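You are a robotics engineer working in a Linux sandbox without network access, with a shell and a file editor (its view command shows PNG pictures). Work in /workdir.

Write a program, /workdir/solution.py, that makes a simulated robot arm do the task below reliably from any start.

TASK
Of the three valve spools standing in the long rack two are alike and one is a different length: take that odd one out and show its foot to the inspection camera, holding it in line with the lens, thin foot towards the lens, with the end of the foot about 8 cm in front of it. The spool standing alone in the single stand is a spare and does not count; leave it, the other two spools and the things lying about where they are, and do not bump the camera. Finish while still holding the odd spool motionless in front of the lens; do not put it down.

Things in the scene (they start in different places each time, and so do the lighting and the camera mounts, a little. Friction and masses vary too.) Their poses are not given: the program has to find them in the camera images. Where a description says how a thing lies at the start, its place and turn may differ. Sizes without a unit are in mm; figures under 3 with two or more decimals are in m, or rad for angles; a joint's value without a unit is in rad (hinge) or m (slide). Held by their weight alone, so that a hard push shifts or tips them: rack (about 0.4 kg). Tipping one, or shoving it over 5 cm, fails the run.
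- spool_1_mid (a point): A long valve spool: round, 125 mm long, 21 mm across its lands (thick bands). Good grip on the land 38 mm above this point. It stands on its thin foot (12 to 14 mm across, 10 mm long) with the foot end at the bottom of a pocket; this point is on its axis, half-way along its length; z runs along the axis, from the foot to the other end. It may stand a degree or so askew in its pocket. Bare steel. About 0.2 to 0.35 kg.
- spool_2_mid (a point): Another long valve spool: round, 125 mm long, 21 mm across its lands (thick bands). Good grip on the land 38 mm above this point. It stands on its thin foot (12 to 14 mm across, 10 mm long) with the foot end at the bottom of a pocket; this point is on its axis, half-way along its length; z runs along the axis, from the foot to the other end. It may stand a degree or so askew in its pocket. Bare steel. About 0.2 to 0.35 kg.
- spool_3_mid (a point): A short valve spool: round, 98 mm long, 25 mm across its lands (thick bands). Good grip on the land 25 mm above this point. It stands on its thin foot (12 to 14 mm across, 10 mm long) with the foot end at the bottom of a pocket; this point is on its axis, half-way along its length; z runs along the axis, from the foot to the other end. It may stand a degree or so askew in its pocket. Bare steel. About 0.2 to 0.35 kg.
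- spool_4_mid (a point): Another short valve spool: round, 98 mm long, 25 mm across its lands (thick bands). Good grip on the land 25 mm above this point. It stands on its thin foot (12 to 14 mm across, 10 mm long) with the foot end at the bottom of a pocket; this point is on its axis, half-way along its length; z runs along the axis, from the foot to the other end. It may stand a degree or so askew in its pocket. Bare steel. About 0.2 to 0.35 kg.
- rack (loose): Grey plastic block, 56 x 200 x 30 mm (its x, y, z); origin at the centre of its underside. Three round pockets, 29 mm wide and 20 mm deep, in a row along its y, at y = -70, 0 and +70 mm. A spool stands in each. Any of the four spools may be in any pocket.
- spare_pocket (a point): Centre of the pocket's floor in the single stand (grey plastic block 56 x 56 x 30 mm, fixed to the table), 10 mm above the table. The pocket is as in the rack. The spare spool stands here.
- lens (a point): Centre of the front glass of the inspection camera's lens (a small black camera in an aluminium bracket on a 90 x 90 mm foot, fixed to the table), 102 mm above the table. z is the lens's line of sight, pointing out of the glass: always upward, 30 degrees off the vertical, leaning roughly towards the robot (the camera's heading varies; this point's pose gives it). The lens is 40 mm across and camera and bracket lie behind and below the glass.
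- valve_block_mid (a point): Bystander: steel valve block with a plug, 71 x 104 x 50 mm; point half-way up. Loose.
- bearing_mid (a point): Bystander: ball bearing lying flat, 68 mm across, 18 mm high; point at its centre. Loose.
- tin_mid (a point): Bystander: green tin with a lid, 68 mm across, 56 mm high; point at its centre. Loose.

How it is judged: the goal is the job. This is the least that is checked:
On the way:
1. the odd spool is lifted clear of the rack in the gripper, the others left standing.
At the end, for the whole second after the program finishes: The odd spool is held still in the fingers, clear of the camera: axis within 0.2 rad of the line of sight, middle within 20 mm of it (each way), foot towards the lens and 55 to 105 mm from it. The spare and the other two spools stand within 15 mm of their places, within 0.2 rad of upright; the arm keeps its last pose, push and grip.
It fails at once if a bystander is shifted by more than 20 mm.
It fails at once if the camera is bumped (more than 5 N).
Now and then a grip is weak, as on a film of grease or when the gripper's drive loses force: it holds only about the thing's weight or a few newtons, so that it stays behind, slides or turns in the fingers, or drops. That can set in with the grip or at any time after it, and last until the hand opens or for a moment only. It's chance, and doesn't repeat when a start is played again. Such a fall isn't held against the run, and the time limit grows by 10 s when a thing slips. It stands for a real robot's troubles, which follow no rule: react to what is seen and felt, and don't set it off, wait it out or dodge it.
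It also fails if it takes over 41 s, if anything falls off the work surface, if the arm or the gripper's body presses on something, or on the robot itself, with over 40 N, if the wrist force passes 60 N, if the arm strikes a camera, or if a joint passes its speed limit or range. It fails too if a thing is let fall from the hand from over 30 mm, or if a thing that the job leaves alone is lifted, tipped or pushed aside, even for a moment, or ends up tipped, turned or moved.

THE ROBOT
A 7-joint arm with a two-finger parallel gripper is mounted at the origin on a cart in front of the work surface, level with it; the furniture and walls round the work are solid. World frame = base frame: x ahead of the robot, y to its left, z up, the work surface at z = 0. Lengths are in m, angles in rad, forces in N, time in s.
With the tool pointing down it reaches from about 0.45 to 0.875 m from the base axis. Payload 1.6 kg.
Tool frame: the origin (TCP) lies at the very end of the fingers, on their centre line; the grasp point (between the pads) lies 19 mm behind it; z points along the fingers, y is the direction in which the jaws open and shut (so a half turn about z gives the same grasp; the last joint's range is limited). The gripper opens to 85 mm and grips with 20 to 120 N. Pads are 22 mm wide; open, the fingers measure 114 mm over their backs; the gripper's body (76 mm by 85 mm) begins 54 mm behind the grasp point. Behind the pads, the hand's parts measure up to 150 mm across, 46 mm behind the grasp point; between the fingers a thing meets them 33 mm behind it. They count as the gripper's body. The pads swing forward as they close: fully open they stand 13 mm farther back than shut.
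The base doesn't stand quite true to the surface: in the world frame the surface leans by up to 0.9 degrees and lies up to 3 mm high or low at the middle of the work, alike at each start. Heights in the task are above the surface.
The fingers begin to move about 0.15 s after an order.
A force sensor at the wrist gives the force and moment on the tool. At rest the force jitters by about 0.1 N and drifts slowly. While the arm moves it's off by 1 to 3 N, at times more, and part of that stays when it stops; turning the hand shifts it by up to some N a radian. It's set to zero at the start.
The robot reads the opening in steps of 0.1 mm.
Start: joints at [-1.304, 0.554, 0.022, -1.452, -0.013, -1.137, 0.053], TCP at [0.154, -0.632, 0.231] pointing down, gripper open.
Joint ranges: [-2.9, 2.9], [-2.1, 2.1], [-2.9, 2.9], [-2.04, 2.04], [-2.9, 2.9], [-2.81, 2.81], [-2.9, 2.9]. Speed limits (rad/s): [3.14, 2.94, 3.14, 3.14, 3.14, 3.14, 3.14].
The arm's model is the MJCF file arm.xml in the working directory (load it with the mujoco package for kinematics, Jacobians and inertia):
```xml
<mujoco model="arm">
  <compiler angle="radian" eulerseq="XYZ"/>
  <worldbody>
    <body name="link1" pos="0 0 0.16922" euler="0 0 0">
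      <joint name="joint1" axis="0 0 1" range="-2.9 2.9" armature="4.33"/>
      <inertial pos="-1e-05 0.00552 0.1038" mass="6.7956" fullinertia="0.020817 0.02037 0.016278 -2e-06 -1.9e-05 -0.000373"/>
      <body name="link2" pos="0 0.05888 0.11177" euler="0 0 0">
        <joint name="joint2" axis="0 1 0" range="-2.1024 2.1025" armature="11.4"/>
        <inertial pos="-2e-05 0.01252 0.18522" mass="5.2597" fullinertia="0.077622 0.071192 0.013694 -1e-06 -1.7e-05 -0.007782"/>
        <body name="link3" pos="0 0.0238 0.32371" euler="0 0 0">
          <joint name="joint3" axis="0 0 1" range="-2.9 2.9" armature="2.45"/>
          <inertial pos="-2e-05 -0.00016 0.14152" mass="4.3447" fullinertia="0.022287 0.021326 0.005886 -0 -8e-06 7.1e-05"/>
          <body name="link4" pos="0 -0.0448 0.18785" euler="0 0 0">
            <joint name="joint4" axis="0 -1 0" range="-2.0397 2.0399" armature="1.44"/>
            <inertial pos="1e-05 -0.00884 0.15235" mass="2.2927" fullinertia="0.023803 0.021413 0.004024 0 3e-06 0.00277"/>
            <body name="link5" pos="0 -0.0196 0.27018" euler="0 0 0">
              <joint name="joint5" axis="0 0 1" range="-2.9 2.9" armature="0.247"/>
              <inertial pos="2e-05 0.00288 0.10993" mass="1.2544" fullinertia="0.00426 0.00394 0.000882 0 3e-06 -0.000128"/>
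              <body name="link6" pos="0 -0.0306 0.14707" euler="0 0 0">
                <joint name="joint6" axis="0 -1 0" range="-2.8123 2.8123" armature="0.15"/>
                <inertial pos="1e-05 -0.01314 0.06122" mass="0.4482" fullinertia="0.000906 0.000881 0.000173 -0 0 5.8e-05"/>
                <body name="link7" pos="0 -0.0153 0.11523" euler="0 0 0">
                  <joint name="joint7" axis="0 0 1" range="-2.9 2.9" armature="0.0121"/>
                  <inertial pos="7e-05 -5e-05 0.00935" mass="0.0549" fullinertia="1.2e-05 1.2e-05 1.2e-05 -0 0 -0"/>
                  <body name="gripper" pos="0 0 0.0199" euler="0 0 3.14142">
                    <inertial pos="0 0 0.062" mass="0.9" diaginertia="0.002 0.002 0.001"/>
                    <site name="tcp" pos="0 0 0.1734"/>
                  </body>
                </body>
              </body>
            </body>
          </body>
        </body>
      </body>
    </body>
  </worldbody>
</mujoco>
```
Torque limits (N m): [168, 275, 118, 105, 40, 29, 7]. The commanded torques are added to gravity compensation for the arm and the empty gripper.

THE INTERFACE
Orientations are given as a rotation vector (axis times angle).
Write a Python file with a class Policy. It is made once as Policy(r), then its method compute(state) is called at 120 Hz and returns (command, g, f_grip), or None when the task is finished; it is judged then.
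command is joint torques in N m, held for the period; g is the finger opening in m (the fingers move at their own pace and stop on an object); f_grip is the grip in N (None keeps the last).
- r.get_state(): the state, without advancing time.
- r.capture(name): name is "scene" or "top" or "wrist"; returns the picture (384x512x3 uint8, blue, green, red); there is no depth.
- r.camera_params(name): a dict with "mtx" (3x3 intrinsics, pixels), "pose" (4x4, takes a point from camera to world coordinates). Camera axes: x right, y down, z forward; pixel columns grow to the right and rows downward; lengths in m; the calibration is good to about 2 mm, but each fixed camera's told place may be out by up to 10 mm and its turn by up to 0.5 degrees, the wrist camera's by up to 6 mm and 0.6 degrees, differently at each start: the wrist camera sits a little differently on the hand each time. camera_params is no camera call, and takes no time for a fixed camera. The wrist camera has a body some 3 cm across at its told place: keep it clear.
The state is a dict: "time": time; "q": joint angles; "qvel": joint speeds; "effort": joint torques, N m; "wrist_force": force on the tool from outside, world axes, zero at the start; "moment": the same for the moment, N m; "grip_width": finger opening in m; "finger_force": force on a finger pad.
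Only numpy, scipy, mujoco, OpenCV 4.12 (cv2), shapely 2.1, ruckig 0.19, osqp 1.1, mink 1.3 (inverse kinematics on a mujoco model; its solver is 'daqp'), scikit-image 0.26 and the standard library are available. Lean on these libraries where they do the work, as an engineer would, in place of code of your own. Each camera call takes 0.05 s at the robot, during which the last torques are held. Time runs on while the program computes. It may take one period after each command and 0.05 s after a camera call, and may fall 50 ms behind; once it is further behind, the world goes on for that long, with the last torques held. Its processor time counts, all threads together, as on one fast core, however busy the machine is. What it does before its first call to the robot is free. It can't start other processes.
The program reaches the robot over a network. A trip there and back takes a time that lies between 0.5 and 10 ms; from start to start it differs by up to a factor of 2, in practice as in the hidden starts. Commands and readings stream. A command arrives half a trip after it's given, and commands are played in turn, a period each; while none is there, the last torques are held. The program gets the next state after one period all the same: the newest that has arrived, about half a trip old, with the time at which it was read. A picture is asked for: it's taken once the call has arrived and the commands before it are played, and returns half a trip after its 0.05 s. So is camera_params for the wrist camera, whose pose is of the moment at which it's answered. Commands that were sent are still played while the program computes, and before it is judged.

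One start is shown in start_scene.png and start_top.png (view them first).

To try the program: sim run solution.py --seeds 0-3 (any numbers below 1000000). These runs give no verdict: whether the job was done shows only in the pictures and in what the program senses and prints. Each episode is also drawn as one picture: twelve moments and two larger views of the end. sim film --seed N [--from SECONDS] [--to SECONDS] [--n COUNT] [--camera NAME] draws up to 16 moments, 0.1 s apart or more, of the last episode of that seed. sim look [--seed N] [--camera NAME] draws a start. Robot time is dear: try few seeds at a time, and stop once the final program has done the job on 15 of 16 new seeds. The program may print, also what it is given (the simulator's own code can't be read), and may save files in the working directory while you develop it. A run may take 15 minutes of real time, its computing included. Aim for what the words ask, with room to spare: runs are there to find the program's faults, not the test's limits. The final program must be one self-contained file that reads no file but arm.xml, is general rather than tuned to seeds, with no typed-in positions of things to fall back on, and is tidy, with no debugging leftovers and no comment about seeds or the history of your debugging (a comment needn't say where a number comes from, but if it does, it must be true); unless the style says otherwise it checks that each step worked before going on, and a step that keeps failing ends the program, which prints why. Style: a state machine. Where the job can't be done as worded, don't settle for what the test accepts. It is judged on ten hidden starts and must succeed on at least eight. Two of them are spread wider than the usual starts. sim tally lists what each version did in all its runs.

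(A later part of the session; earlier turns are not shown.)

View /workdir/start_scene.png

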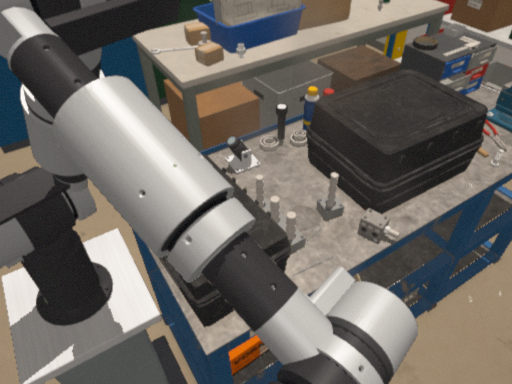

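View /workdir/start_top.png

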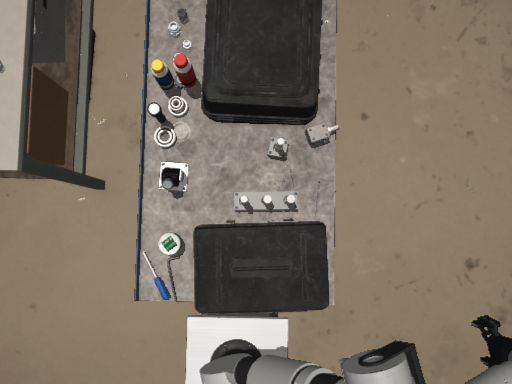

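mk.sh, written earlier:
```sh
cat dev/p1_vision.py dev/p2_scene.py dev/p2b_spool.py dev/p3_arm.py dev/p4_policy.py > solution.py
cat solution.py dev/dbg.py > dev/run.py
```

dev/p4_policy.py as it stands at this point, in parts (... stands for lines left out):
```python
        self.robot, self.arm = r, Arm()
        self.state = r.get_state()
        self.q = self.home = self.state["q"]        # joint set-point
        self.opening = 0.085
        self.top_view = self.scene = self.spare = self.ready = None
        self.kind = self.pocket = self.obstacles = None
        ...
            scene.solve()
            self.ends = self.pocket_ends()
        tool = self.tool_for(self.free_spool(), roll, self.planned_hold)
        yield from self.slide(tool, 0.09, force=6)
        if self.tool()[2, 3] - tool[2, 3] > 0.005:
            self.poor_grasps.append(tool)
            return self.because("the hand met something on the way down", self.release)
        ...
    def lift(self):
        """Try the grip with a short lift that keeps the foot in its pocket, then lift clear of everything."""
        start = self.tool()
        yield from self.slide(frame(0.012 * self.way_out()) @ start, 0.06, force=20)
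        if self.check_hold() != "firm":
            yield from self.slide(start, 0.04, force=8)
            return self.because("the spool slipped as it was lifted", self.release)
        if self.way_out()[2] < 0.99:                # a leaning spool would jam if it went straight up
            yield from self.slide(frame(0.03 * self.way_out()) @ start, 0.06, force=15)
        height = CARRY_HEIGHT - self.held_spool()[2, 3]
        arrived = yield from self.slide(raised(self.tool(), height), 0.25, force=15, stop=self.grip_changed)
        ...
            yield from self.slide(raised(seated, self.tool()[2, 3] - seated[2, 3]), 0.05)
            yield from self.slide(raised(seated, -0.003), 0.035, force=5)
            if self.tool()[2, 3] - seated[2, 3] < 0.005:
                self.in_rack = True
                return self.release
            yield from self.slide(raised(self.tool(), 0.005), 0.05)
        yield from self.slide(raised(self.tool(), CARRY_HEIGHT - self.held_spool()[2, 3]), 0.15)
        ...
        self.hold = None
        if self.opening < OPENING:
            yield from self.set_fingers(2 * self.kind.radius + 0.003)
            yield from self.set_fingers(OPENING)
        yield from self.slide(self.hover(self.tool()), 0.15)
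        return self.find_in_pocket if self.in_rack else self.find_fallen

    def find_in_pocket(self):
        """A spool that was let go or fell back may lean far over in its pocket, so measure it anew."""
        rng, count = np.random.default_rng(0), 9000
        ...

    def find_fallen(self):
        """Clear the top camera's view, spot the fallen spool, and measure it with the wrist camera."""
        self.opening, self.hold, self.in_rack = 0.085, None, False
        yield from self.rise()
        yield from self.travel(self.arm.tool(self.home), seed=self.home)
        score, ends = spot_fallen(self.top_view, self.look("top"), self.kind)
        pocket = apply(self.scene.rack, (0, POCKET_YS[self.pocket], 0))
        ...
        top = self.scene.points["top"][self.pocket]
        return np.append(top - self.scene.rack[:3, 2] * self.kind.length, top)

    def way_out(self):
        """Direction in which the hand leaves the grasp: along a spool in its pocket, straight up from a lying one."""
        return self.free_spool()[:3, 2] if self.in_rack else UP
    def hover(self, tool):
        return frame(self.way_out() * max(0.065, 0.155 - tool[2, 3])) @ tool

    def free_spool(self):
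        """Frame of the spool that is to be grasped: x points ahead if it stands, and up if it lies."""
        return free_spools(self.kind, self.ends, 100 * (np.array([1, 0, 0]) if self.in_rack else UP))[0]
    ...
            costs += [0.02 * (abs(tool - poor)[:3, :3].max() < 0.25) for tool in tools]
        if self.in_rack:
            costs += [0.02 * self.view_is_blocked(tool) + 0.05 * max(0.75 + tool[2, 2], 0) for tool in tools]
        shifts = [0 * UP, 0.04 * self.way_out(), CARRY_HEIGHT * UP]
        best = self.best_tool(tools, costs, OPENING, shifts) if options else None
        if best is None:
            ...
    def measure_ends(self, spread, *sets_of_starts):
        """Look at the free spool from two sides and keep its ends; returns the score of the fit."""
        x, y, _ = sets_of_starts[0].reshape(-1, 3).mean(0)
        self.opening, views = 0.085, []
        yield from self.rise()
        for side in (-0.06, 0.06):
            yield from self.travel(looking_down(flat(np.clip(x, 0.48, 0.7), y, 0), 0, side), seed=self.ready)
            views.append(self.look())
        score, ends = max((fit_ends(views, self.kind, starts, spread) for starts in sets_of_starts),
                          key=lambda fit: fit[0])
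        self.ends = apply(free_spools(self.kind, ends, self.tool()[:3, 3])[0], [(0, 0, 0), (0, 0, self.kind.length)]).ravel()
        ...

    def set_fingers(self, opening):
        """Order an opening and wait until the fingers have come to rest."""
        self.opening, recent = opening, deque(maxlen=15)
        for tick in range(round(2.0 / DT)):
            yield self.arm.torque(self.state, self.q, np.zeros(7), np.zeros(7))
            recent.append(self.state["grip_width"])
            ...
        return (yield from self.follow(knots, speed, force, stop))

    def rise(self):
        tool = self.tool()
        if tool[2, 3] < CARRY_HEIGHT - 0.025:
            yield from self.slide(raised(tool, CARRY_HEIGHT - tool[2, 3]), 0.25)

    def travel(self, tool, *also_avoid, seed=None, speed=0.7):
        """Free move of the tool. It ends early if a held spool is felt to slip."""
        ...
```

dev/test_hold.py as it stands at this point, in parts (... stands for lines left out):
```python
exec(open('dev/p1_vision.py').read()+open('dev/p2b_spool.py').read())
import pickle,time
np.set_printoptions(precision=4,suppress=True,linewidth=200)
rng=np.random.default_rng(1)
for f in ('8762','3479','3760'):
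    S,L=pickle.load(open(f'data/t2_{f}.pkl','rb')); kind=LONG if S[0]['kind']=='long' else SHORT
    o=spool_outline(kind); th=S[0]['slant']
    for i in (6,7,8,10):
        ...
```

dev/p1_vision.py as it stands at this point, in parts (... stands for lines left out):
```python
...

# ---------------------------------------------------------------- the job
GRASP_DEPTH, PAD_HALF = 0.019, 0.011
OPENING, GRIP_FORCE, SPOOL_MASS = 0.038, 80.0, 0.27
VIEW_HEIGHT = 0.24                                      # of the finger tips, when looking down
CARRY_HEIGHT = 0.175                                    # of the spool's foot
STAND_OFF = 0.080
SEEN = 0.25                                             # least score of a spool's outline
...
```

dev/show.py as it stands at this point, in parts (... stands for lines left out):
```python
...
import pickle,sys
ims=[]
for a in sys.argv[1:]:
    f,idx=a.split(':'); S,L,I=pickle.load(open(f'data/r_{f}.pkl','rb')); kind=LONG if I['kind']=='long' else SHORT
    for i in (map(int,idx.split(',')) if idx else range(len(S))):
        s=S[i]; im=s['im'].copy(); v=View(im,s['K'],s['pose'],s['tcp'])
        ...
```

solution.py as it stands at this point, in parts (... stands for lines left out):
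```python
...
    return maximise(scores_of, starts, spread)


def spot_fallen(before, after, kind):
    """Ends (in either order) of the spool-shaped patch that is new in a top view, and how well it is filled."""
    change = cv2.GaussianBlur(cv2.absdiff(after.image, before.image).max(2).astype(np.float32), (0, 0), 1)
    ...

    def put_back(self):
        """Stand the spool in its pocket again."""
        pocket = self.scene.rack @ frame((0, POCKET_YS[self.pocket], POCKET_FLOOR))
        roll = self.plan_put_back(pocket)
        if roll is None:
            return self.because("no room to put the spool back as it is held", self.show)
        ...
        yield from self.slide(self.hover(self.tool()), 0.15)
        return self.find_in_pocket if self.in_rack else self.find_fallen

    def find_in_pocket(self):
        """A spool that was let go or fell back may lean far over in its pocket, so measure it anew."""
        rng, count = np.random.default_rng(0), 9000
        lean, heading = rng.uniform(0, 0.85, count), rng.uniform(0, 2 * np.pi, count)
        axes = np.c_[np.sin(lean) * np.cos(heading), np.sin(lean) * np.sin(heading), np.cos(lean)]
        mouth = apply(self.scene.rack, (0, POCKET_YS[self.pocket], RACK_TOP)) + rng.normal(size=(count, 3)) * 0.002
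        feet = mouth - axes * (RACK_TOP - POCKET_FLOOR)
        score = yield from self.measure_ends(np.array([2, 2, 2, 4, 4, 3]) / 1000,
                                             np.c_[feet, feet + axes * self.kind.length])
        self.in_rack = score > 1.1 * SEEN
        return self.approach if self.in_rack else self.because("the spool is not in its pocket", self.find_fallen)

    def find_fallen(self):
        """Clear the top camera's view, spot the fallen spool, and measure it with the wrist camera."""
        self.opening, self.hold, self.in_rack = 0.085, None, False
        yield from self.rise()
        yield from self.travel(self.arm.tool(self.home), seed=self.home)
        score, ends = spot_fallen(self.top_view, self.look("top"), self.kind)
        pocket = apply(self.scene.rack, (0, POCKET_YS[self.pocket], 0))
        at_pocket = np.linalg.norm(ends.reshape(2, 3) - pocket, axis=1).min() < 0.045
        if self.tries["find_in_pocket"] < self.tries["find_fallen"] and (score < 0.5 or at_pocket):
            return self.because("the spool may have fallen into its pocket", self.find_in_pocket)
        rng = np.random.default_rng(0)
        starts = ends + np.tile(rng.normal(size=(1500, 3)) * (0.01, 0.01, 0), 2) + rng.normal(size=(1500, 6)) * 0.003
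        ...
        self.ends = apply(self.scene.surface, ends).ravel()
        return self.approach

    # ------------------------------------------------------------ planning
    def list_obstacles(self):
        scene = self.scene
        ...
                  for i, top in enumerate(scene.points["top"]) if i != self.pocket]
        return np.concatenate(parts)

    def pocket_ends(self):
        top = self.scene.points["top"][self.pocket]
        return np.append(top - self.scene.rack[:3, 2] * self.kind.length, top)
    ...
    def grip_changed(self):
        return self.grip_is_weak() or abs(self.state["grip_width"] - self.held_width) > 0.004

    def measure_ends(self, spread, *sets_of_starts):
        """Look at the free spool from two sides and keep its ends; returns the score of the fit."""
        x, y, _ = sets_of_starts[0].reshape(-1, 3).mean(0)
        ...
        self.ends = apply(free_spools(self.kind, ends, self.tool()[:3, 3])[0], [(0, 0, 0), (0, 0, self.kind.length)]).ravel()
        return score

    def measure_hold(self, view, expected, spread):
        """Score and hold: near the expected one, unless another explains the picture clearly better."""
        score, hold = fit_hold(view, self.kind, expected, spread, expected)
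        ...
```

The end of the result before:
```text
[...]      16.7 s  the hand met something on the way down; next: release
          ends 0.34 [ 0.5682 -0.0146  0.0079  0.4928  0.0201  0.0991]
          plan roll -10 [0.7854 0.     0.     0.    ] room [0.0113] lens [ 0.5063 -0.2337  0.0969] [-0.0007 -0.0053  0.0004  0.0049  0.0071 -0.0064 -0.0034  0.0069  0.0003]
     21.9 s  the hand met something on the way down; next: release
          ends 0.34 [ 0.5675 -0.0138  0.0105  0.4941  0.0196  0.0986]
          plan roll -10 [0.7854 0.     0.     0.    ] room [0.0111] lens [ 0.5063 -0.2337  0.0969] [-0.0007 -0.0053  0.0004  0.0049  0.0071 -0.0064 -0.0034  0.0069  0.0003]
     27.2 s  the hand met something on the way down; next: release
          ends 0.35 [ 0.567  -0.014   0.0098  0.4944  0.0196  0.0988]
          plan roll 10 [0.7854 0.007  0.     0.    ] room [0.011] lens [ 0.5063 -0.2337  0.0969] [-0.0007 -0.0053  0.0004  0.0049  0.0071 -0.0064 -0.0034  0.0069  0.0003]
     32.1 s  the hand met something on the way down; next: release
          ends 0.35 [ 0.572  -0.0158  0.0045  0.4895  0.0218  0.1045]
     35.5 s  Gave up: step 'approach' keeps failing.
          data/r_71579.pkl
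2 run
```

```bash
cd /workdir; python - <<'E'
s=open('dev/p4_policy.py').read()
def rep(a,b):
    global s
    assert a in s,a
    s=s.replace(a,b)
def cut(a,b,new):
    global s
    i=s.index(a); j=s.index(b,i); s=s[:i]+new+s[j:]
cut('    def way_out(self','    def free_spool','''    def leans(self):
        return self.in_rack and self.free_spool()[2, 2] < 0.99

    def way_out(self):
        """The hand's first move away from a grasp: along a spool that leans in its pocket, else straight up."""
        return 0.03 * (self.free_spool()[:3, 2] if self.leans() else UP)

    def hover(self, tool):
        outside = frame(self.way_out()) @ tool
        return raised(outside, max(0.035, HOVER_HEIGHT - outside[2, 3]))

''')
rep('frame(0.012 * self.way_out())','frame(0.4 * self.way_out())')
rep('''        if self.way_out()[2] < 0.99:                # a leaning spool would jam if it went straight up
            yield from self.slide(frame(0.03 * self.way_out()) @ start''','''        if self.leans():
            yield from self.slide(frame(self.way_out()) @ start''')
rep('[0 * UP, 0.04 * self.way_out(), CARRY_HEIGHT * UP]','[0 * UP] + [self.way_out() + height * UP for height in (0, 0.04, CARRY_HEIGHT - 0.03)]')
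rep('''        yield from self.slide(tool, 0.09, force=6)
        if self.tool()[2, 3] - tool[2, 3] > 0.005:''','''        for goal in [frame(self.way_out()) @ tool] * self.leans() + [tool]:
            if not (yield from self.slide(goal, 0.09, force=6)):
                break
        if np.linalg.norm(self.tool()[:3, 3] - tool[:3, 3]) > 0.005:''')
rep('''            yield from self.set_fingers(OPENING)
        yield from self.slide(self.hover(self.tool()), 0.15)
''','''            yield from self.set_fingers(OPENING)
            if self.leans():
                yield from self.slide(frame(self.way_out()) @ self.tool(), 0.1, force=10)
        yield from self.rise()
''')
rep('self.in_rack = True\n                return self.release','self.ends, self.in_rack = self.pocket_ends(), True\n                return self.release')
rep('''        tool = self.tool()
        if tool[2, 3] < CARRY_HEIGHT - 0.025:
            yield from self.slide(raised(tool, CARRY_HEIGHT - tool[2, 3]), 0.25)
''','''        tool = self.tool()
        if tool[2, 3] < HOVER_HEIGHT:
            yield from self.slide(raised(tool, HOVER_HEIGHT + 0.015 - tool[2, 3]), 0.2)
''')
rep('''        self.opening, views = 0.085, []
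        yield from self.rise()
''','''        views = []
''')
rep('''        self.opening, self.hold, self.in_rack = 0.085, None, False
        yield from self.rise()
''','''        self.hold, self.in_rack = None, False
        yield from self.rise()
        self.opening = FULL_OPENING
''')
rep('''        for side in (-0.06, 0.06):
            yield from self.travel(looking_down(flat(np.clip(x, 0.48, 0.7), y, 0), 0, side), seed=self.ready)
''','''        for side in (-0.06, 0.06):
            yield from self.travel(looking_down(flat(np.clip(x, 0.48, 0.7), y, 0), 0, side), seed=self.ready)
            yield from self.set_fingers(FULL_OPENING)
''')
rep('''        self.opening, recent = opening, deque(maxlen=15)
''','''        if opening == self.opening:
            return
        self.opening, recent = opening, deque(maxlen=15)
''')
rep("self.opening = 0.085","self.opening = FULL_OPENING")
rep("        return self.in_rack and self.free_spool()[2, 2] < 0.99","        return bool(self.in_rack and self.free_spool()[2, 2] < 0.99)")
open('dev/p4_policy.py','w').write(s)
s=open('dev/p1_vision.py').read()
s=s.replace('OPENING, GRIP_FORCE, SPOOL_MASS = 0.038, 80.0, 0.27','OPENING, FULL_OPENING, GRIP_FORCE, SPOOL_MASS = 0.038, 0.085, 80.0, 0.27').replace('CARRY_HEIGHT = 0.175','HOVER_HEIGHT = 0.155                                    # of the finger tips, before they go down\nCARRY_HEIGHT = 0.175')
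open('dev/p1_vision.py','w').write(s)
E
sh dev/mk.sh;  python dev/test_plan.py 1 | grep -v tight; cat dev/run.py dev/fd3.py > dev/run_drop.py;  sim run dev/run_drop.py --seeds 26,27,28 | grep -v drawn
```

```text
0 288 [0.005 0.02  0.021]
seed 26: ran (27.02 s, 2.65 s of it while the program computed)
  peaks (forces smoothed over 0.04 s; joint_speed as a share of its limit): {'wrist_N': 5.35, 'joint_speed': 0.61}
  printed:
      4.8 s  the odd spool is the long one in pocket 1 (margin 1.66)
          plan roll -10 [0.5585 0.     0.     0.    ] room [0.0216] lens [ 0.5067 -0.2334  0.1002] [ 0.0001 -0.0058 -0.0023  0.0013  0.0026  0.0008 -0.0006  0.0055  0.0016]
          8.4 hold 0.49 [ 0.5355  0.0011 -0.0008 -0.    ] w 0.0178 f 77
          9.1 hold 0.52 [ 0.5335  0.0012 -0.0008 -0.0001] w 0.0177 f 78
          9.8 hold 0.48 [ 0.5589  0.0452 -0.0051  0.0006] w 0.0143 f 78
      9.8 s  the grip is not firm (shifted); next: put_back
          12.2 hold 0.50 [ 0.5589  0.0452 -0.0051  0.0004] w 0.0143 f 78
          ends 0.49 [ 0.5634 -0.0103  0.0035  0.5646 -0.0113  0.132 ]
          plan roll -10 [0.5585 0.     0.     0.    ] room [0.0207] lens [ 0.5066 -0.2334  0.0969] [-0.001  -0.0062  0.0009  0.0027  0.0071 -0.0054 -0.004   0.0046  0.0008]
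          21.6 hold 0.49 [ 0.5437  0.0004 -0.0003 -0.0002] w 0.0178 f 77
          22.3 hold 0.51 [ 0.5417  0.0005 -0.0003 -0.    ] w 0.0178 f 78
          23.5 hold 0.61 [ 0.5409  0.0005 -0.0003 -0.0001] w 0.0178 f 78
          24.9 hold 0.55 [ 0.5399  0.0005 -0.0003 -0.0001] w 0.0178 f 78
          25.5 hold 0.55 [ 0.5399  0.0005 -0.0003 -0.0001] w 0.0178 f 78
     25.5 s  Done: foot 80 mm from the lens, 0.4 mm and 0.001 rad off its line.
          data/r_71579.pkl
seed 27: ran (40.44 s, 4.48 s of it while the program computed)
  peaks (forces smoothed over 0.04 s; joint_speed as a share of its limit): {'wrist_N': 5.91, 'joint_speed': 0.61}
  printed:
      5.1 s  the odd spool is the long one in pocket 1 (margin 1.52)
          plan roll -10 [0.5585 0.     0.     0.    ] room [0.0203] lens [ 0.5707 -0.12    0.0992] [-0.0038  0.0005 -0.0021  0.001  -0.0046 -0.001  -0.0022  0.0043 -0.0002]
          8.6 hold 0.42 [ 0.5281 -0.0004  0.001  -0.0002] w 0.0178 f 77
          9.3 hold 0.47 [ 0.5261 -0.0004  0.001  -0.0001] w 0.0178 f 77
          10.0 hold 0.06 [ 0.5259 -0.0009  0.0008  0.0008] w 0.0100 f 0
     10.0 s  the spool fell; next: find_fallen
          fallen 0.92 [ 0.48   -0.0167  0.0105  0.5279  0.0988  0.0105]
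     12.7 s  the spool may have fallen into its pocket; next: find_in_pocket
          ends 0.16 [0.5216 0.1196 0.0022 0.5347 0.0961 0.1328]
     15.9 s  the spool is not in its pocket; next: find_fallen
          fallen 0.92 [ 0.48   -0.0167  0.0105  0.5279  0.0988  0.0105]
     18.4 s  the spool may have fallen into its pocket; next: find_in_pocket
          ends 0.16 [0.5219 0.1193 0.0045 0.5346 0.0965 0.131 ]
     21.6 s  the spool is not in its pocket; next: find_fallen
          fallen 0.92 [ 0.48   -0.0167  0.0105  0.5279  0.0988  0.0105]
     24.1 s  the spool may have fallen into its pocket; next: find_in_pocket
          ends 0.16 [0.5221 0.1184 0.0084 0.5339 0.0972 0.1269]
     27.3 s  the spool is not in its pocket; next: find_fallen
          fallen 0.92 [ 0.48   -0.0167  0.0105  0.5279  0.0988  0.0105]
     29.9 s  the spool may have fallen into its pocket; next: find_in_pocket
          ends 0.16 [0.522  0.1187 0.0072 0.5342 0.097  0.1276]
     33.0 s  the spool is not in its pocket; next: find_fallen
          fallen 0.92 [ 0.48   -0.0167  0.0105  0.5279  0.0988  0.0105]
     35.6 s  the spool may have fallen into its pocket; next: find_in_pocket
          ends 0.16 [0.522  0.1185 0.0074 0.5338 0.0969 0.1267]
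     38.7 s  the spool is not in its pocket; next: find_fallen
     38.7 s  Gave up: step 'find_fallen' keeps failing.
          data/r_55490.pkl
seed 28: ran (25.48 s, 2.38 s of it while the program computed)
  peaks (forces smoothed over 0.04 s; joint_speed as a share of its limit): {'wrist_N': 5.81, 'joint_speed': 0.61}
  printed:
      4.9 s  the odd spool is the short one in pocket 1 (margin 0.76)
          plan roll -20 [0.5585 0.     0.     0.    ] room [0.0205] lens [ 0.5078 -0.2188  0.099 ] [ 0.0015  0.0018 -0.0017 -0.005  -0.0002 -0.0002 -0.0022  0.0038 -0.0002]
          8.9 hold 0.38 [ 0.5307  0.0002 -0.0001 -0.0003] w 0.0221 f 78
          9.5 hold 0.47 [ 0.5285  0.0002 -0.0001 -0.0003] w 0.0221 f 78
          10.2 hold 0.08 [0.5297 0.0005 0.0002 0.0014] w 0.0092 f 0
     10.2 s  the spool fell; next: find_fallen
          fallen 0.62 [0.5317 0.0291 0.0125 0.4539 0.0888 0.0125]
     12.9 s  the spool may have fallen into its pocket; next: find_in_pocket
          ends 0.40 [0.5567 0.0543 0.0099 0.5112 0.0382 0.0924]
          plan roll -10 [0.6632 0.     0.     0.    ] room [0.0165] lens [ 0.5078 -0.2189  0.0986] [ 0.0015  0.0018 -0.0014 -0.0049  0.0001 -0.0027 -0.0024  0.0053  0.0028]
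          19.7 hold 0.38 [ 0.6667 -0.0001  0.0004 -0.0006] w 0.0218 f 78
          20.3 hold 0.35 [ 0.6636 -0.      0.0002 -0.0005] w 0.0218 f 78
          22.1 hold 0.41 [ 0.6619  0.0001  0.0002 -0.0006] w 0.0218 f 78
          23.5 hold 0.34 [ 0.6637  0.      0.0003 -0.0006] w 0.0218 f 78
          24.1 hold 0.35 [ 0.6637  0.      0.0003 -0.0006] w 0.0218 f 78
     24.1 s  Done: foot 80 mm from the lens, 0.6 mm and 0.002 rad off its line.
          data/r_14126.pkl
3 run
```

```bash
cd /workdir; python - <<'E'
s=open('dev/p4_policy.py').read()
def cut(a,b,new):
    global s
    i=s.index(a); j=s.index(b,i); s=s[:i]+new+s[j:]
cut('    def find_in_pocket(self','    # ------------------------------------------------------------ planning','''    def find_in_pocket(self):
        """A spool that was let go may lean in its pocket, so measure it anew."""
        if (yield from self.measure_ends([leaning_guesses(self.kind, self.pocket_frame())])):
            return self.approach
        return self.because("the spool is not in its pocket", self.find_fallen)

    def find_fallen(self):
        """Clear the top camera's view, spot the fallen spool, and measure it with the wrist camera."""
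        self.hold = None
        yield from self.rise()
        self.opening = FULL_OPENING
        yield from self.travel(self.arm.tool(self.home), seed=self.home)
        filled, ends = spot_fallen(self.top_view, self.look("top"), self.kind)
        guesses = lying_guesses(ends) if filled > 0.35 else []
        pocket = self.pocket_frame()
        if filled < 0.8 or np.linalg.norm(ends.reshape(2, 3) - pocket[:3, 3], axis=1).min() < 0.06:
            guesses.append(leaning_guesses(self.kind, pocket))
        if (yield from self.measure_ends(guesses)):
            return self.approach
        return self.because("the fallen spool is not found", self.find_fallen)

''')
cut('    def measure_ends(self','    def measure_hold','''    def measure_ends(self, sets_of_guesses):
        """Look at the free spool from two sides and keep its ends; false if it is not there."""
        x, y, _ = np.mean([guesses.reshape(-1, 3).mean(0) for guesses in sets_of_guesses], 0)
        views = []
        for side in (-0.06, 0.06):
            yield from self.travel(looking_down(flat(np.clip(x, 0.48, 0.7), y, 0), 0, side), seed=self.ready)
            yield from self.set_fingers(FULL_OPENING)
            views.append(self.look())
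        score, ends = max((fit_ends(views, self.kind, guesses, np.full(6, 0.0035)) for guesses in sets_of_guesses),
                          key=lambda fit: fit[0])
        spool = np.linalg.inv(self.scene.surface) @ free_spools(self.kind, ends, views[0].pose[:3, 3])[0]
        ends = apply(spool, [(0, 0, 0), (0, 0, self.kind.length)])
        if ends[:, 2].max() < self.kind.radius + 0.006:         # it lies flat, not propped up
            ends[:, 2] = self.kind.radius
        self.ends, self.in_rack = apply(self.scene.surface, ends).ravel(), bool(spool[2, 2] > 0.6)
        return score > (1.1 if self.in_rack else 0.8) * SEEN    # an empty pocket's rim scores a little too

''')
s=s.replace('''    def pocket_ends(self):''','''    def pocket_frame(self):
        return self.scene.rack @ frame((0, POCKET_YS[self.pocket], POCKET_FLOOR))

    def pocket_ends(self):''').replace("pocket = self.scene.rack @ frame((0, POCKET_YS[self.pocket], POCKET_FLOOR))\n        roll","pocket = self.pocket_frame()\n        roll")
s=s.replace("return bool(self.in_rack and self.free_spool()[2, 2] < 0.99)","return self.in_rack and bool(self.free_spool()[2, 2] < 0.99)")
open('dev/p4_policy.py','w').write(s)
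s=open('dev/p2b_spool.py').read()
s=s.replace('''def spot_fallen(''','''def leaning_guesses(kind, pocket, count=9000):
    """Ends of spools that stand in a pocket, from upright to wedged against its rim."""
    rng = np.random.default_rng(0)
    lean, heading = rng.uniform(0, 0.85, count), rng.uniform(0, 2 * np.pi, count)
    axes = np.c_[np.sin(lean) * np.cos(heading), np.sin(lean) * np.sin(heading), np.cos(lean)]
    feet = pocket[:3, 3] + (UP - axes) * (RACK_TOP - POCKET_FLOOR) + rng.normal(size=(count, 3)) * 0.002
    return np.c_[feet, feet + axes * kind.length]


def lying_guesses(ends, count=3000):
    """Ends of spools that lie near rough ones, flat or propped up: a set for each way round."""
    rng = np.random.default_rng(0)
    near = ends + np.tile(rng.normal(size=(count, 3)) * (0.01, 0.01, 0), 2) + rng.normal(size=(count, 6)) * 0.003
    near[:, [2, 5]] += rng.uniform(0, 0.045, (count, 2)) * (rng.random((count, 2)) < 0.25)
    return [near, np.roll(near, 3, 1)]


def spot_fallen(''')
open('dev/p2b_spool.py','w').write(s)
E
sh dev/mk.sh
cat > dev/xcheck.py <<'E'
exec(open('solution.py').read())
import pickle
np.set_printoptions(precision=3,suppress=True)
out=[]
for f in ('8762','3479','3760'):
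    S,L=pickle.load(open(f'data/t2_{f}.pkl','rb')); kind=LONG if S[0]['kind']=='long' else SHORT
    s=S[11]; v=View(s['im'],s['K'],s['pose']); lens=S[0]['lens']
    m=v.find(circle(GLASS_RADIUS),lens,0.025); d=m.pixel-v.project(lens[:3,3]); print(m,d)
    k=8; c=(m.pixel+(-10,-35)).astype(int); im=cv2.resize(s['im'][c[1]-50:c[1]+50,c[0]-40:c[0]+40],None,fx=k,fy=k,interpolation=cv2.INTER_CUBIC)
    for z in (0,0.08,0.08+kind.length/2,0.08+kind.length):
        p=(v.project(apply(lens,(0,0,z)))+d-(c-(40,50))+.5)*k; cv2.drawMarker(im,tuple(p.astype(int).tolist()),(0,0,255),0,14,1)
    out.append(im)
cv2.imwrite('m.png',np.hstack(out))
E
python dev/xcheck.py
python - <<'E'
exec(open('solution.py').read())
import pickle
np.set_printoptions(precision=3,suppress=True)
for f in (55490,752,70867,32501,52302,2635,22694):
    S,L,I=pickle.load(open(f'data/r_{f}.pkl','rb')); kind=LONG if I['kind']=='long' else SHORT
    V=[View(s['im'],s['K'],s['pose'],s['tcp']) for s in (S[0],*S[-3:])]
    sc,ends=spot_fallen(V[0],V[1],kind); print(f,[(round(float(a),2),b) for a,b in (fit_ends(V[2:],kind,g,np.full(6,.0035)) for g in lying_guesses(ends))])
E
```

View /workdir/m.png

```bash
cd /workdir; awk 'length>120{print FILENAME": "FNR": "length}' solution.py; wc -l solution.py; sed -n 1,60p solution.py; sed -n '/^class GiveUp/,$p' solution.py | head -330
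```

```text
Match(score=0.8471250534057617, pixel=array([280.727, 214.972])) [-3.167 -0.553]
Match(score=0.9060289263725281, pixel=array([265.95 , 165.002])) [ 0.955 -0.469]
Match(score=0.9219362735748291, pixel=array([345.027, 213.397])) [0.289 0.756]
55490 [(0.34, array([ 0.482, -0.008,  0.003,  0.521,  0.112,  0.047])), (0.25, array([ 0.518,  0.102,  0.041,  0.477, -0.025, -0.002]))]
752 [(0.19, array([ 0.526, -0.174,  0.001,  0.569, -0.072,  0.009])), (0.23, array([ 0.564, -0.083,  0.01 ,  0.531, -0.168,  0.008]))]
70867 [(0.21, array([ 0.462, -0.026,  0.009,  0.47 ,  0.094,  0.002])), (0.33, array([ 0.471,  0.092,  0.005,  0.463, -0.028,  0.009]))]
32501 [(0.39, array([0.451, 0.007, 0.009, 0.442, 0.13 , 0.007])), (0.23, array([0.448, 0.129, 0.018, 0.45 , 0.006, 0.007]))]
52302 [(0.23, array([ 0.621, -0.015,  0.005,  0.623,  0.081,  0.009])), (0.39, array([ 0.622,  0.08 ,  0.005,  0.622, -0.021,  0.008]))]
2635 [(0.29, array([ 0.576, -0.116,  0.007,  0.495, -0.097,  0.007])), (0.2, array([ 0.494, -0.098,  0.006,  0.579, -0.115, -0.005]))]
22694 [(0.31, array([ 0.563, -0.118,  0.007,  0.464, -0.083,  0.009])), (0.24, array([ 0.47 , -0.086,  0.006,  0.563, -0.118,  0.009]))]
```

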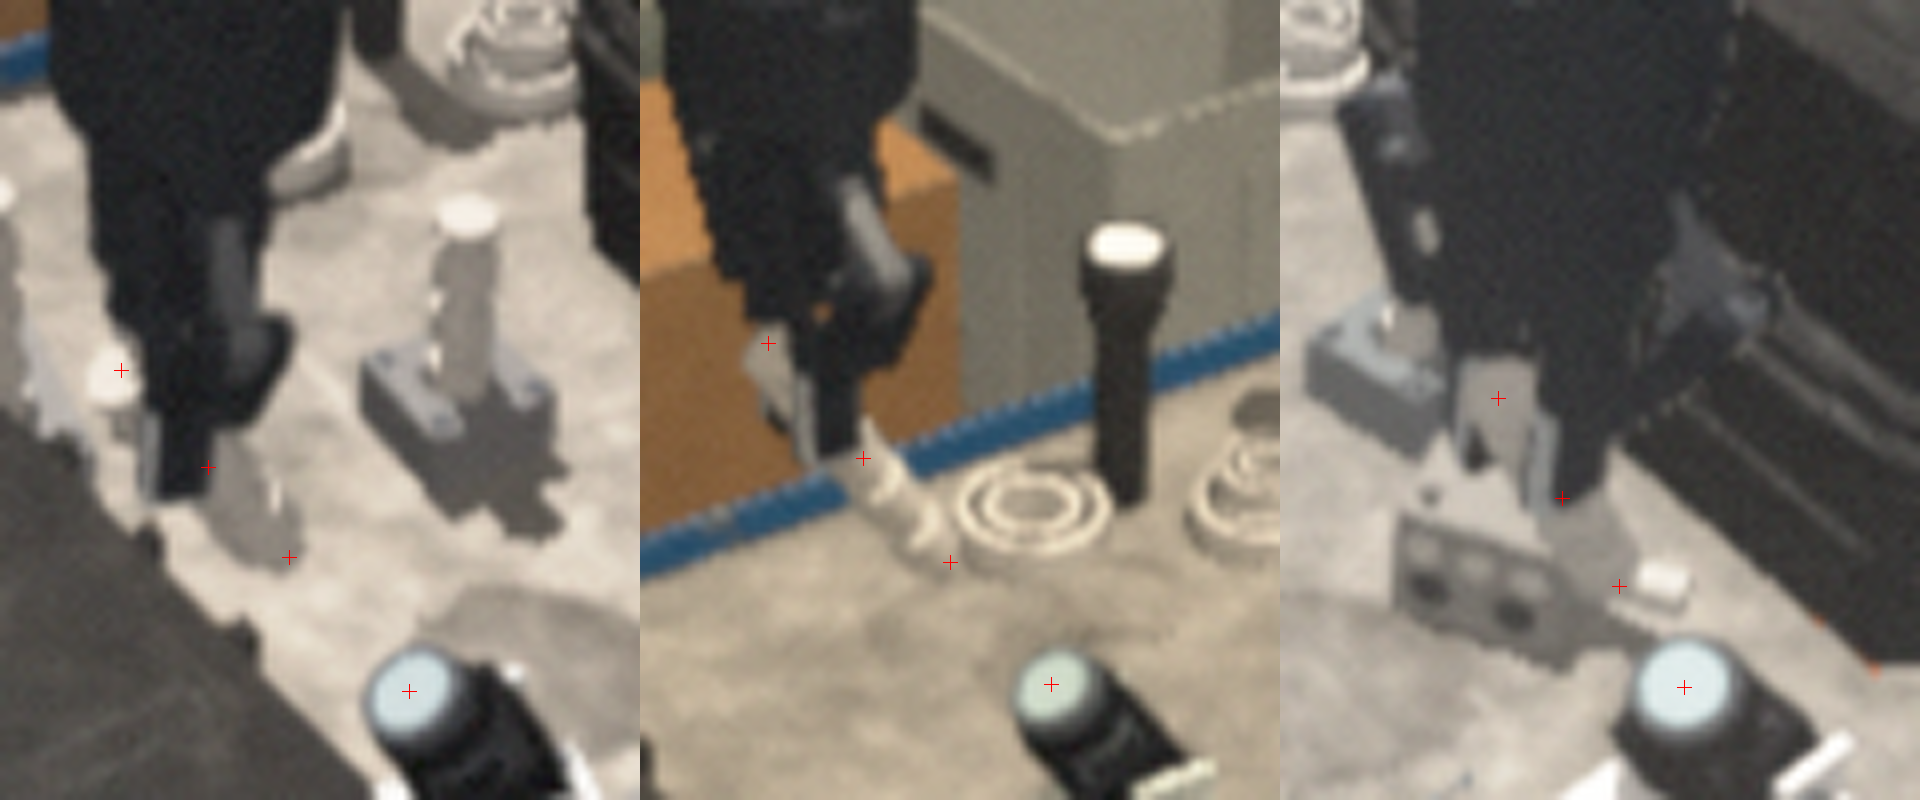

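```text
solution.py: 793: 121
1106 solution.py
"""Take the odd valve spool out of the rack and show its foot to the inspection camera."""
import functools
import itertools
from collections import Counter, deque, namedtuple

import cv2
import mink
import mujoco
import numpy as np
import ruckig
from scipy.interpolate import CubicSpline
from scipy.optimize import least_squares
from scipy.spatial.transform import Rotation, Slerp

cv2.setNumThreads(1)
DT = 1 / 120
UP = np.array([0.0, 0.0, 1.0])

# ---------------------------------------------------------------- shapes of the things (m, rad)
Kind = namedtuple("Kind", "name length radius foot_radius grip")    # grip: from the foot end to the gripped land
LONG = Kind("long", 0.125, 0.0105, 0.0056, 0.1005)
SHORT = Kind("short", 0.098, 0.0125, 0.0067, 0.074)
FIRST_LAND, LAND_LENGTH, LAND_PITCH, CAP_LENGTH = 0.012, 0.016, 0.0275, 0.004
RACK_HALF, RACK_TOP = (0.028, 0.100), 0.030
POCKET_YS, POCKET_FLOOR = (-0.070, 0.0, 0.070), 0.010
TOPS_HEIGHT = POCKET_FLOOR + (LONG.length + SHORT.length) / 2
RACK_BOLTS = np.array([(x, y, RACK_TOP + 0.0012) for x in (-0.021, 0.021) for y in (-0.0927, 0.0927)])
STAND_HALF = (0.028, 0.028)
STAND_BOLTS = np.array([(x, y, RACK_TOP + 0.0012) for x in (-0.021, 0.021) for y in (-0.021, 0.021)])
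FOOT_HALF, FOOT_TOP = (0.045, 0.045), 0.008
FOOT_BOLTS = np.array([(x, y, FOOT_TOP) for x in (-0.037, 0.037) for y in (-0.037, 0.037)])
BOLT_RADIUS = 0.0042
LENS_IN_FOOT = np.array([-0.0345, 0.0, 0.102])          # the foot's x points away from the robot
LENS_LEAN, GLASS_RADIUS = np.radians(30), 0.0135

# ---------------------------------------------------------------- the cell
WORK_AREA = np.array([(0.42, -0.33), (0.80, 0.36)])     # where things are looked for
KEEP_OUT = [((0.315, -0.055), (0.145, 0.205), 0.155),   # fixed furniture: centre, half size, height
            ((0.960, -0.040), (0.200, 0.175), 0.210),
            ((0.875, 0.245), (0.110, 0.075), 0.170)]

# ---------------------------------------------------------------- the job
GRASP_DEPTH, PAD_HALF = 0.019, 0.011
OPENING, FULL_OPENING, GRIP_FORCE, SPOOL_MASS = 0.038, 0.085, 80.0, 0.27
VIEW_HEIGHT = 0.24                                      # of the finger tips, when looking down
HOVER_HEIGHT = 0.155                                    # of the finger tips, before they go down
CARRY_HEIGHT = 0.175                                    # of the spool's foot
STAND_OFF = 0.080
SEEN = 0.25                                             # least score of a spool's outline
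MAX_TRIES = 5                                           # of any one state


# ---------------------------------------------------------------- geometry
def frame(pos=(0, 0, 0), rotvec=(0, 0, 0)):
    T = np.eye(4)
    T[:3, :3] = cv2.Rodrigues(np.array(rotvec, float))[0]
    T[:3, 3] = pos
    return T


class GiveUp(Exception):
    """The job cannot go on; the message says why."""


class Policy:
    """Each state is a generator that yields joint torques and returns the next state.

    survey > find_lens > find_odd_spool > approach > grasp > lift > show > check > end
    After a slip:  show again,  or (put_back >) release > find_in_pocket > approach.
    After a drop:  find_fallen > approach.
    """

    def __init__(self, r):
        self.robot, self.arm = r, Arm()
        self.state = r.get_state()
        self.q = self.home = self.state["q"]        # joint set-point
        self.opening = FULL_OPENING
        self.top_view = self.scene = self.spare = self.ready = None
        self.kind = self.pocket = self.obstacles = None
        self.ends = None                            # foot and top of the odd spool, while it is not held
        self.hold = None                            # how it sits in the fingers, while it is held
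        self.planned_hold = self.settled_hold = self.held_width = None
        self.in_rack, self.has_slipped = True, False
        self.poor_grasps = []                       # tool frames that did not work
        self.tries = Counter()
        self.steps = self.run()

    def compute(self, state):
        self.state = state
        torque = next(self.steps, None)
        if torque is None:
            return None
        if self.hold is not None:
            torque = torque + self.arm.load_torque(state["q"], SPOOL_MASS)
        return torque, self.opening, GRIP_FORCE

    def run(self):
        step = self.survey
        try:
            while step is not None:
                self.tries[step.__name__] += 1
                if self.tries[step.__name__] > MAX_TRIES:
                    raise GiveUp(f"step '{step.__name__}' keeps failing")
                step = yield from step()
        except GiveUp as reason:
            self.say(f"Gave up: {reason}.")

    def say(self, text):
        print(f"{self.state['time']:5.1f} s  {text}")

    def because(self, reason, step):
        self.say(f"{reason}; next: {step.__name__}")
        return step

    # ------------------------------------------------------------ states
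    def survey(self):
        """Find the rack, the inspection camera and the spare roughly, from above."""
        yield from self.wait(0.02)
        top = self.top_view = self.look("top")
        rack_score, rack = spot_rack(top)
        foot_score, foot = spot_camera(top)
        if min(rack_score, foot_score) < 0.7:
            return self.because("rack or inspection camera not seen from above", self.survey)
        self.spare = spot_spare(top, rack, foot)
        self.scene = Scene(np.linalg.inv(top.tool) @ self.robot.camera_params("wrist")["pose"], rack, foot)
        return self.find_lens

    def find_lens(self):
        shift = 0.02 * (self.tries["find_lens"] - 1)
        yield from self.travel(looking_down(self.scene.foot, -0.04 + shift, shift))
        self.ready = self.q
        if not self.scene.note_camera(self.look()):
            return self.because("lens not seen", self.find_lens)
        return self.find_odd_spool

    def find_odd_spool(self):
        """Look at the rack with the hand turned two ways, and pick the row of kinds that fits best."""
        scene, shift = self.scene, 0.025 * (self.tries["find_odd_spool"] - 1)
        looks = []
        for x, y, yaw in ((0.03 + shift, 0, 0), (0.075, -0.03 + shift, np.pi / 2)):
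            yield from self.travel(looking_down(scene.rack, x, y, yaw))
            view = self.look()
            looks.append((view, scene.match_spools(view)))
        if any(matches is None for _, matches in looks):
            return self.because("rack not seen", self.find_odd_spool)
        scene.solve()
        evidence = {}
        for i, kind in itertools.product(range(3), (LONG, SHORT)):
            ends = apply(spool_top(scene.rack, i, kind), [(0, 0, -kind.length), (0, 0, 0)]).ravel()
            whole, _ = fit_ends([view for view, _ in looks], kind, ends, np.array([1, 1, 0, 1.5, 1.5, 0]) / 1000)
            evidence[i, kind] = 3 * whole + sum(matches[i, kind].score for _, matches in looks)
        rows = [(pocket, [odd if i == pocket else other for i in range(3)])
                for odd, other in ((LONG, SHORT), (SHORT, LONG)) for pocket in range(3)]
        scores = [sum(evidence[place] for place in enumerate(kinds)) for _, kinds in rows]
        second, best = np.argsort(scores)[-2:]
        if scores[best] - scores[second] < 0.4:
            return self.because("the spools' lengths are unclear", self.find_odd_spool)
        self.pocket, scene.kinds = rows[best]
        self.kind = scene.kinds[self.pocket]
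        for view, matches in looks:
            scene.note(view, "top", {i: matches[i, kind] for i, kind in enumerate(scene.kinds)})
        if scene.solve() > 1.5:
            raise GiveUp("the wrist camera's views disagree")
        self.obstacles = self.list_obstacles()
        self.ends = self.pocket_ends()
        self.say(f"the odd spool is the {self.kind.name} one in pocket {self.pocket + 1} "
                 f"(margin {scores[best] - scores[second]:.2f})")
        return self.approach

    def approach(self):
        """Hover over the spool and lower the open fingers round it."""
        self.opening = OPENING
        roll, self.planned_hold = self.plan_grasp()
        yield from self.travel(self.hover(self.tool_for(self.free_spool(), roll, self.planned_hold)),
                               rod(self.ends[:3], self.ends[3:], self.kind.radius))
        if self.tries["release"] + self.tries["lift"] == 0:
            view, scene = self.look(), self.scene
            scene.note_known(view, "rack", dict.fromkeys(range(4), BOLT_RADIUS))
            scene.note_known(view, "top", {i: kind.radius for i, kind in enumerate(scene.kinds)})
            scene.solve()
            self.ends = self.pocket_ends()
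        tool = self.tool_for(self.free_spool(), roll, self.planned_hold)
        for goal in [frame(self.way_out()) @ tool] * self.leans() + [tool]:
            if not (yield from self.slide(goal, 0.09, force=6)):
                break
        if np.linalg.norm(self.tool()[:3, 3] - tool[:3, 3]) > 0.005:
            self.poor_grasps.append(tool)
            return self.because("the hand met something on the way down", self.release)
        return self.grasp

    def grasp(self):
        yield from self.set_fingers(0.0)
        self.held_width = self.state["grip_width"]
        if not -0.0055 < self.held_width - 2 * self.kind.radius < 0.0005 or self.grip_is_weak():
            return self.because(f"poor grip: {1000 * self.held_width:.1f} mm, "
                                f"{self.state['finger_force']:.0f} N", self.release)
        score, hold = self.measure_hold(self.look(), self.planned_hold, np.array([0.02, 0.002, 0.002, 0.0007]))
        if score < 0.8 * SEEN:
            self.poor_grasps.append(self.tool())
            return self.because("the spool is not seen in the fingers", self.release)
        self.hold = self.settled_hold = hold
        self.has_slipped = False
        return self.lift

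    def lift(self):
        """Try the grip with a short lift that keeps the foot in its pocket, then lift clear of everything."""
        start = self.tool()
        yield from self.slide(frame(0.4 * self.way_out()) @ start, 0.06, force=20)
        if self.check_hold() != "firm":
            yield from self.slide(start, 0.04, force=8)
            return self.because("the spool slipped as it was lifted", self.release)
        if self.leans():
            yield from self.slide(frame(self.way_out()) @ start, 0.06, force=15)
        height = CARRY_HEIGHT - self.held_spool()[2, 3]
        arrived = yield from self.slide(raised(self.tool(), height), 0.25, force=15, stop=self.grip_changed)
        self.in_rack = False
        verdict = self.check_hold()
        if verdict == "firm" and not arrived:
            raise GiveUp("the spool is caught on something")
        return self.show if verdict == "firm" else self.after_slip(verdict)

    def show(self):
        tool = self.plan_show(self.hold)
        if tool is None:
            return self.because("the spool cannot be shown as it is held", self.put_back)
        yield from self.travel(tool, seed=self.ready, speed=0.4)
        return self.check

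    def check(self):
        """See that the spool stays still in the fingers, and where it is against the lens."""
        verdict = self.check_hold()
        if verdict != "firm":
            return self.after_slip(verdict)
        before = self.hold
        yield from self.wait(0.4)
        view = self.look()
        verdict = self.check_hold(view)
        if verdict == "firm" and (abs(self.hold - before)[:2] > (0.025, 0.001)).any():
            verdict = "creeping"
        if verdict != "firm":
            return self.after_slip(verdict)
        if view.shows(self.scene.lens[:3, 3]):
            self.scene.note(view, "lens", {0: view.find(circle(GLASS_RADIUS), self.scene.lens, 0.008)})
            self.scene.solve()
        spool = np.linalg.inv(self.scene.lens) @ self.held_spool()
        tilt, distance = np.arccos(min(spool[2, 2], 1.0)), spool[2, 3]
        off_line = np.linalg.norm(apply(spool, (0, 0, self.kind.length / 2))[:2])
        report = f"foot {1000 * distance:.0f} mm from the lens, {1000 * off_line:.1f} mm and {tilt:.3f} rad off its line"
        if tilt > 0.05 or off_line > 0.005 or abs(distance - STAND_OFF) > 0.006:
            return self.because(report, self.show)
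        self.say(f"Done: {report}.")
        return None

    def after_slip(self, verdict):
        """A spool that shifted once and still sits well is aimed anew; otherwise it needs a new grip."""
        if verdict == "lost":
            return self.because("the spool fell", self.find_fallen)
        sits_well = (abs(self.hold - self.planned_hold)[:3] < (0.25, 0.015, 0.008)).all()
        usable = verdict in ("shifted", "creeping") and sits_well and not self.has_slipped
        self.has_slipped = True
        return self.because(f"the grip is not firm ({verdict})", self.show if usable else self.put_back)

    def put_back(self):
        """Stand the spool in its pocket again."""
        pocket = self.pocket_frame()
        roll = self.plan_put_back(pocket)
        if roll is None:
            return self.because("no room to put the spool back as it is held", self.show)
        yield from self.travel(raised(self.tool_for(pocket, roll, self.hold), CARRY_HEIGHT - POCKET_FLOOR), speed=0.25)
        for _ in range(4):
            yield from self.slide(raised(self.tool_for(pocket, roll, self.hold), RACK_TOP), 0.15, force=8)
            verdict = self.check_hold()
            if verdict == "lost":
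                return self.because("the spool fell", self.find_fallen)
            if np.linalg.norm(self.held_spool()[:2, 3] - pocket[:2, 3]) < 0.002:
                break
        for aside in (0, 0.003, -0.003, 0.006, -0.006):
            seated = self.tool_for(pocket, roll, self.hold + (0, 0, aside, 0))
            yield from self.slide(raised(seated, self.tool()[2, 3] - seated[2, 3]), 0.05)
            yield from self.slide(raised(seated, -0.003), 0.035, force=5)
            if self.tool()[2, 3] - seated[2, 3] < 0.005:
                self.ends, self.in_rack = self.pocket_ends(), True
                return self.release
            yield from self.slide(raised(self.tool(), 0.005), 0.05)
        yield from self.slide(raised(self.tool(), CARRY_HEIGHT - self.held_spool()[2, 3]), 0.15)
        return self.because("the spool does not go into its pocket", self.put_back)

    def release(self):
        """Let go in two stages, so that the fingers steady a standing spool, and back away."""
        self.hold = None
        if self.opening < OPENING:
            yield from self.set_fingers(2 * self.kind.radius + 0.003)
            yield from self.set_fingers(OPENING)
            if self.leans():
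                yield from self.slide(frame(self.way_out()) @ self.tool(), 0.1, force=10)
        yield from self.rise()
        return self.find_in_pocket if self.in_rack else self.find_fallen

    def find_in_pocket(self):
        """A spool that was let go may lean in its pocket, so measure it anew."""
        if (yield from self.measure_ends([leaning_guesses(self.kind, self.pocket_frame())])):
            return self.approach
        return self.because("the spool is not in its pocket", self.find_fallen)

    def find_fallen(self):
        """Clear the top camera's view, spot the fallen spool, and measure it with the wrist camera."""
        self.hold = None
        yield from self.rise()
        self.opening = FULL_OPENING
        yield from self.travel(self.arm.tool(self.home), seed=self.home)
        filled, ends = spot_fallen(self.top_view, self.look("top"), self.kind)
        guesses = lying_guesses(ends) if filled > 0.35 else []
        pocket = self.pocket_frame()
        if filled < 0.8 or np.linalg.norm(ends.reshape(2, 3) - pocket[:3, 3], axis=1).min() < 0.06:
            guesses.append(leaning_guesses(self.kind, pocket))
        if (yield from self.measure_ends(guesses)):
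            return self.approach
        return self.because("the fallen spool is not found", self.find_fallen)

    # ------------------------------------------------------------ planning
    def list_obstacles(self):
        scene = self.scene
        top_view_error = (scene.rack - scene.rough_rack + scene.foot - scene.rough_foot)[:3, 3] / 2
        stand = frame(top_view_error) @ self.spare
        parts = [walls(flat(*centre, 0), half, height) for centre, half, height in KEEP_OUT]
        parts += [walls(scene.rack, RACK_HALF, RACK_TOP, 0.01), walls(scene.foot, FOOT_HALF, FOOT_TOP),
                  walls(stand, np.add(STAND_HALF, 0.003), RACK_TOP, 0.01),
                  rod(*apply(stand, [(0, 0, RACK_TOP), (0, 0, self.kind.length)]), 0.018),
                  rod(apply(scene.foot, (0, 0, 0.035)), apply(scene.lens, (0, 0, -0.025)), 0.04)]
        parts += [rod(top * (1, 1, 0) + (0, 0, RACK_TOP), top - (0, 0, 0.005), scene.kinds[i].radius)
                  for i, top in enumerate(scene.points["top"]) if i != self.pocket]
        return np.concatenate(parts)

    def pocket_frame(self):
        return self.scene.rack @ frame((0, POCKET_YS[self.pocket], POCKET_FLOOR))

    def pocket_ends(self):
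        top = self.scene.points["top"][self.pocket]
        return np.append(top - self.scene.rack[:3, 2] * self.kind.length, top)

    def leans(self):
        return self.in_rack and bool(self.free_spool()[2, 2] < 0.99)

    def way_out(self):
        """The hand's first move away from a grasp: along a spool that leans in its pocket, else straight up."""
        return 0.03 * (self.free_spool()[:3, 2] if self.leans() else UP)

    def hover(self, tool):
        outside = frame(self.way_out()) @ tool
        return raised(outside, max(0.035, HOVER_HEIGHT - outside[2, 3]))

    def free_spool(self):
        """Frame of the spool that is to be grasped: x points ahead if it stands, and up if it lies."""
        return free_spools(self.kind, self.ends, 100 * (np.array([1, 0, 0]) if self.in_rack else UP))[0]

    def held_spool(self):
        return self.tool() @ held_spools(self.kind, self.hold)[0]

    def tool_for(self, spool, roll, hold):
        return spool @ flat(0, 0, roll) @ np.linalg.inv(held_spools(self.kind, hold)[0])

    def best_tool(self, tools, costs, opening, shifts):
        """Index of the cheapest tool frame that is clear of things and within reach, at each of some shifts."""
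        tools, boxes = np.array(tools), hand_boxes(opening, self.scene.mount)
        room = np.min([clearance(frame(shift) @ tools, boxes, self.obstacles) for shift in shifts], 0)
        for i in np.argsort(costs - np.minimum(room, 0.02)):
            if room[i] > 0 and all(self.arm.joints(frame(s) @ tools[i], self.ready) is not None for s in shifts):
                return i
        return None

    def plan_show(self, hold):
        """Tool frame that shows the spool in a hold, or None if there is none."""
        target = self.scene.lens @ frame((0, 0, STAND_OFF))
        rolls = np.radians([0, -20, 20, -45, 45])
        tools = [self.tool_for(target, roll, hold) for roll in rolls]
        best = self.best_tool(tools, 0.005 * abs(rolls), 2 * self.kind.radius, [0 * UP])
        return None if best is None else tools[best]

    def plan_grasp(self):
        """Roll about the spool and hold for the grasp. The fingers take the spool at a slant, since the arm
        cannot fold far enough to point along the line of sight of a near lens."""
        spool = self.free_spool()
        if self.in_rack:
            holds = [np.array([slant, slide, 0, 0]) for slant in np.radians([16, 20, 24, 28, 32, 38, 45])
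                     for slide in (0, 0.007)]
            rolls, best_slant = np.radians(np.arange(-160, 161, 10)), np.radians(32)
        else:
            holds = [self.hold_above_surface(spool, slant, slide)
                     for slant in np.radians([45, 60, 70, 80, 90])
                     for slide in np.arange(0, 0.04 - self.kind.grip, -LAND_PITCH)]
```

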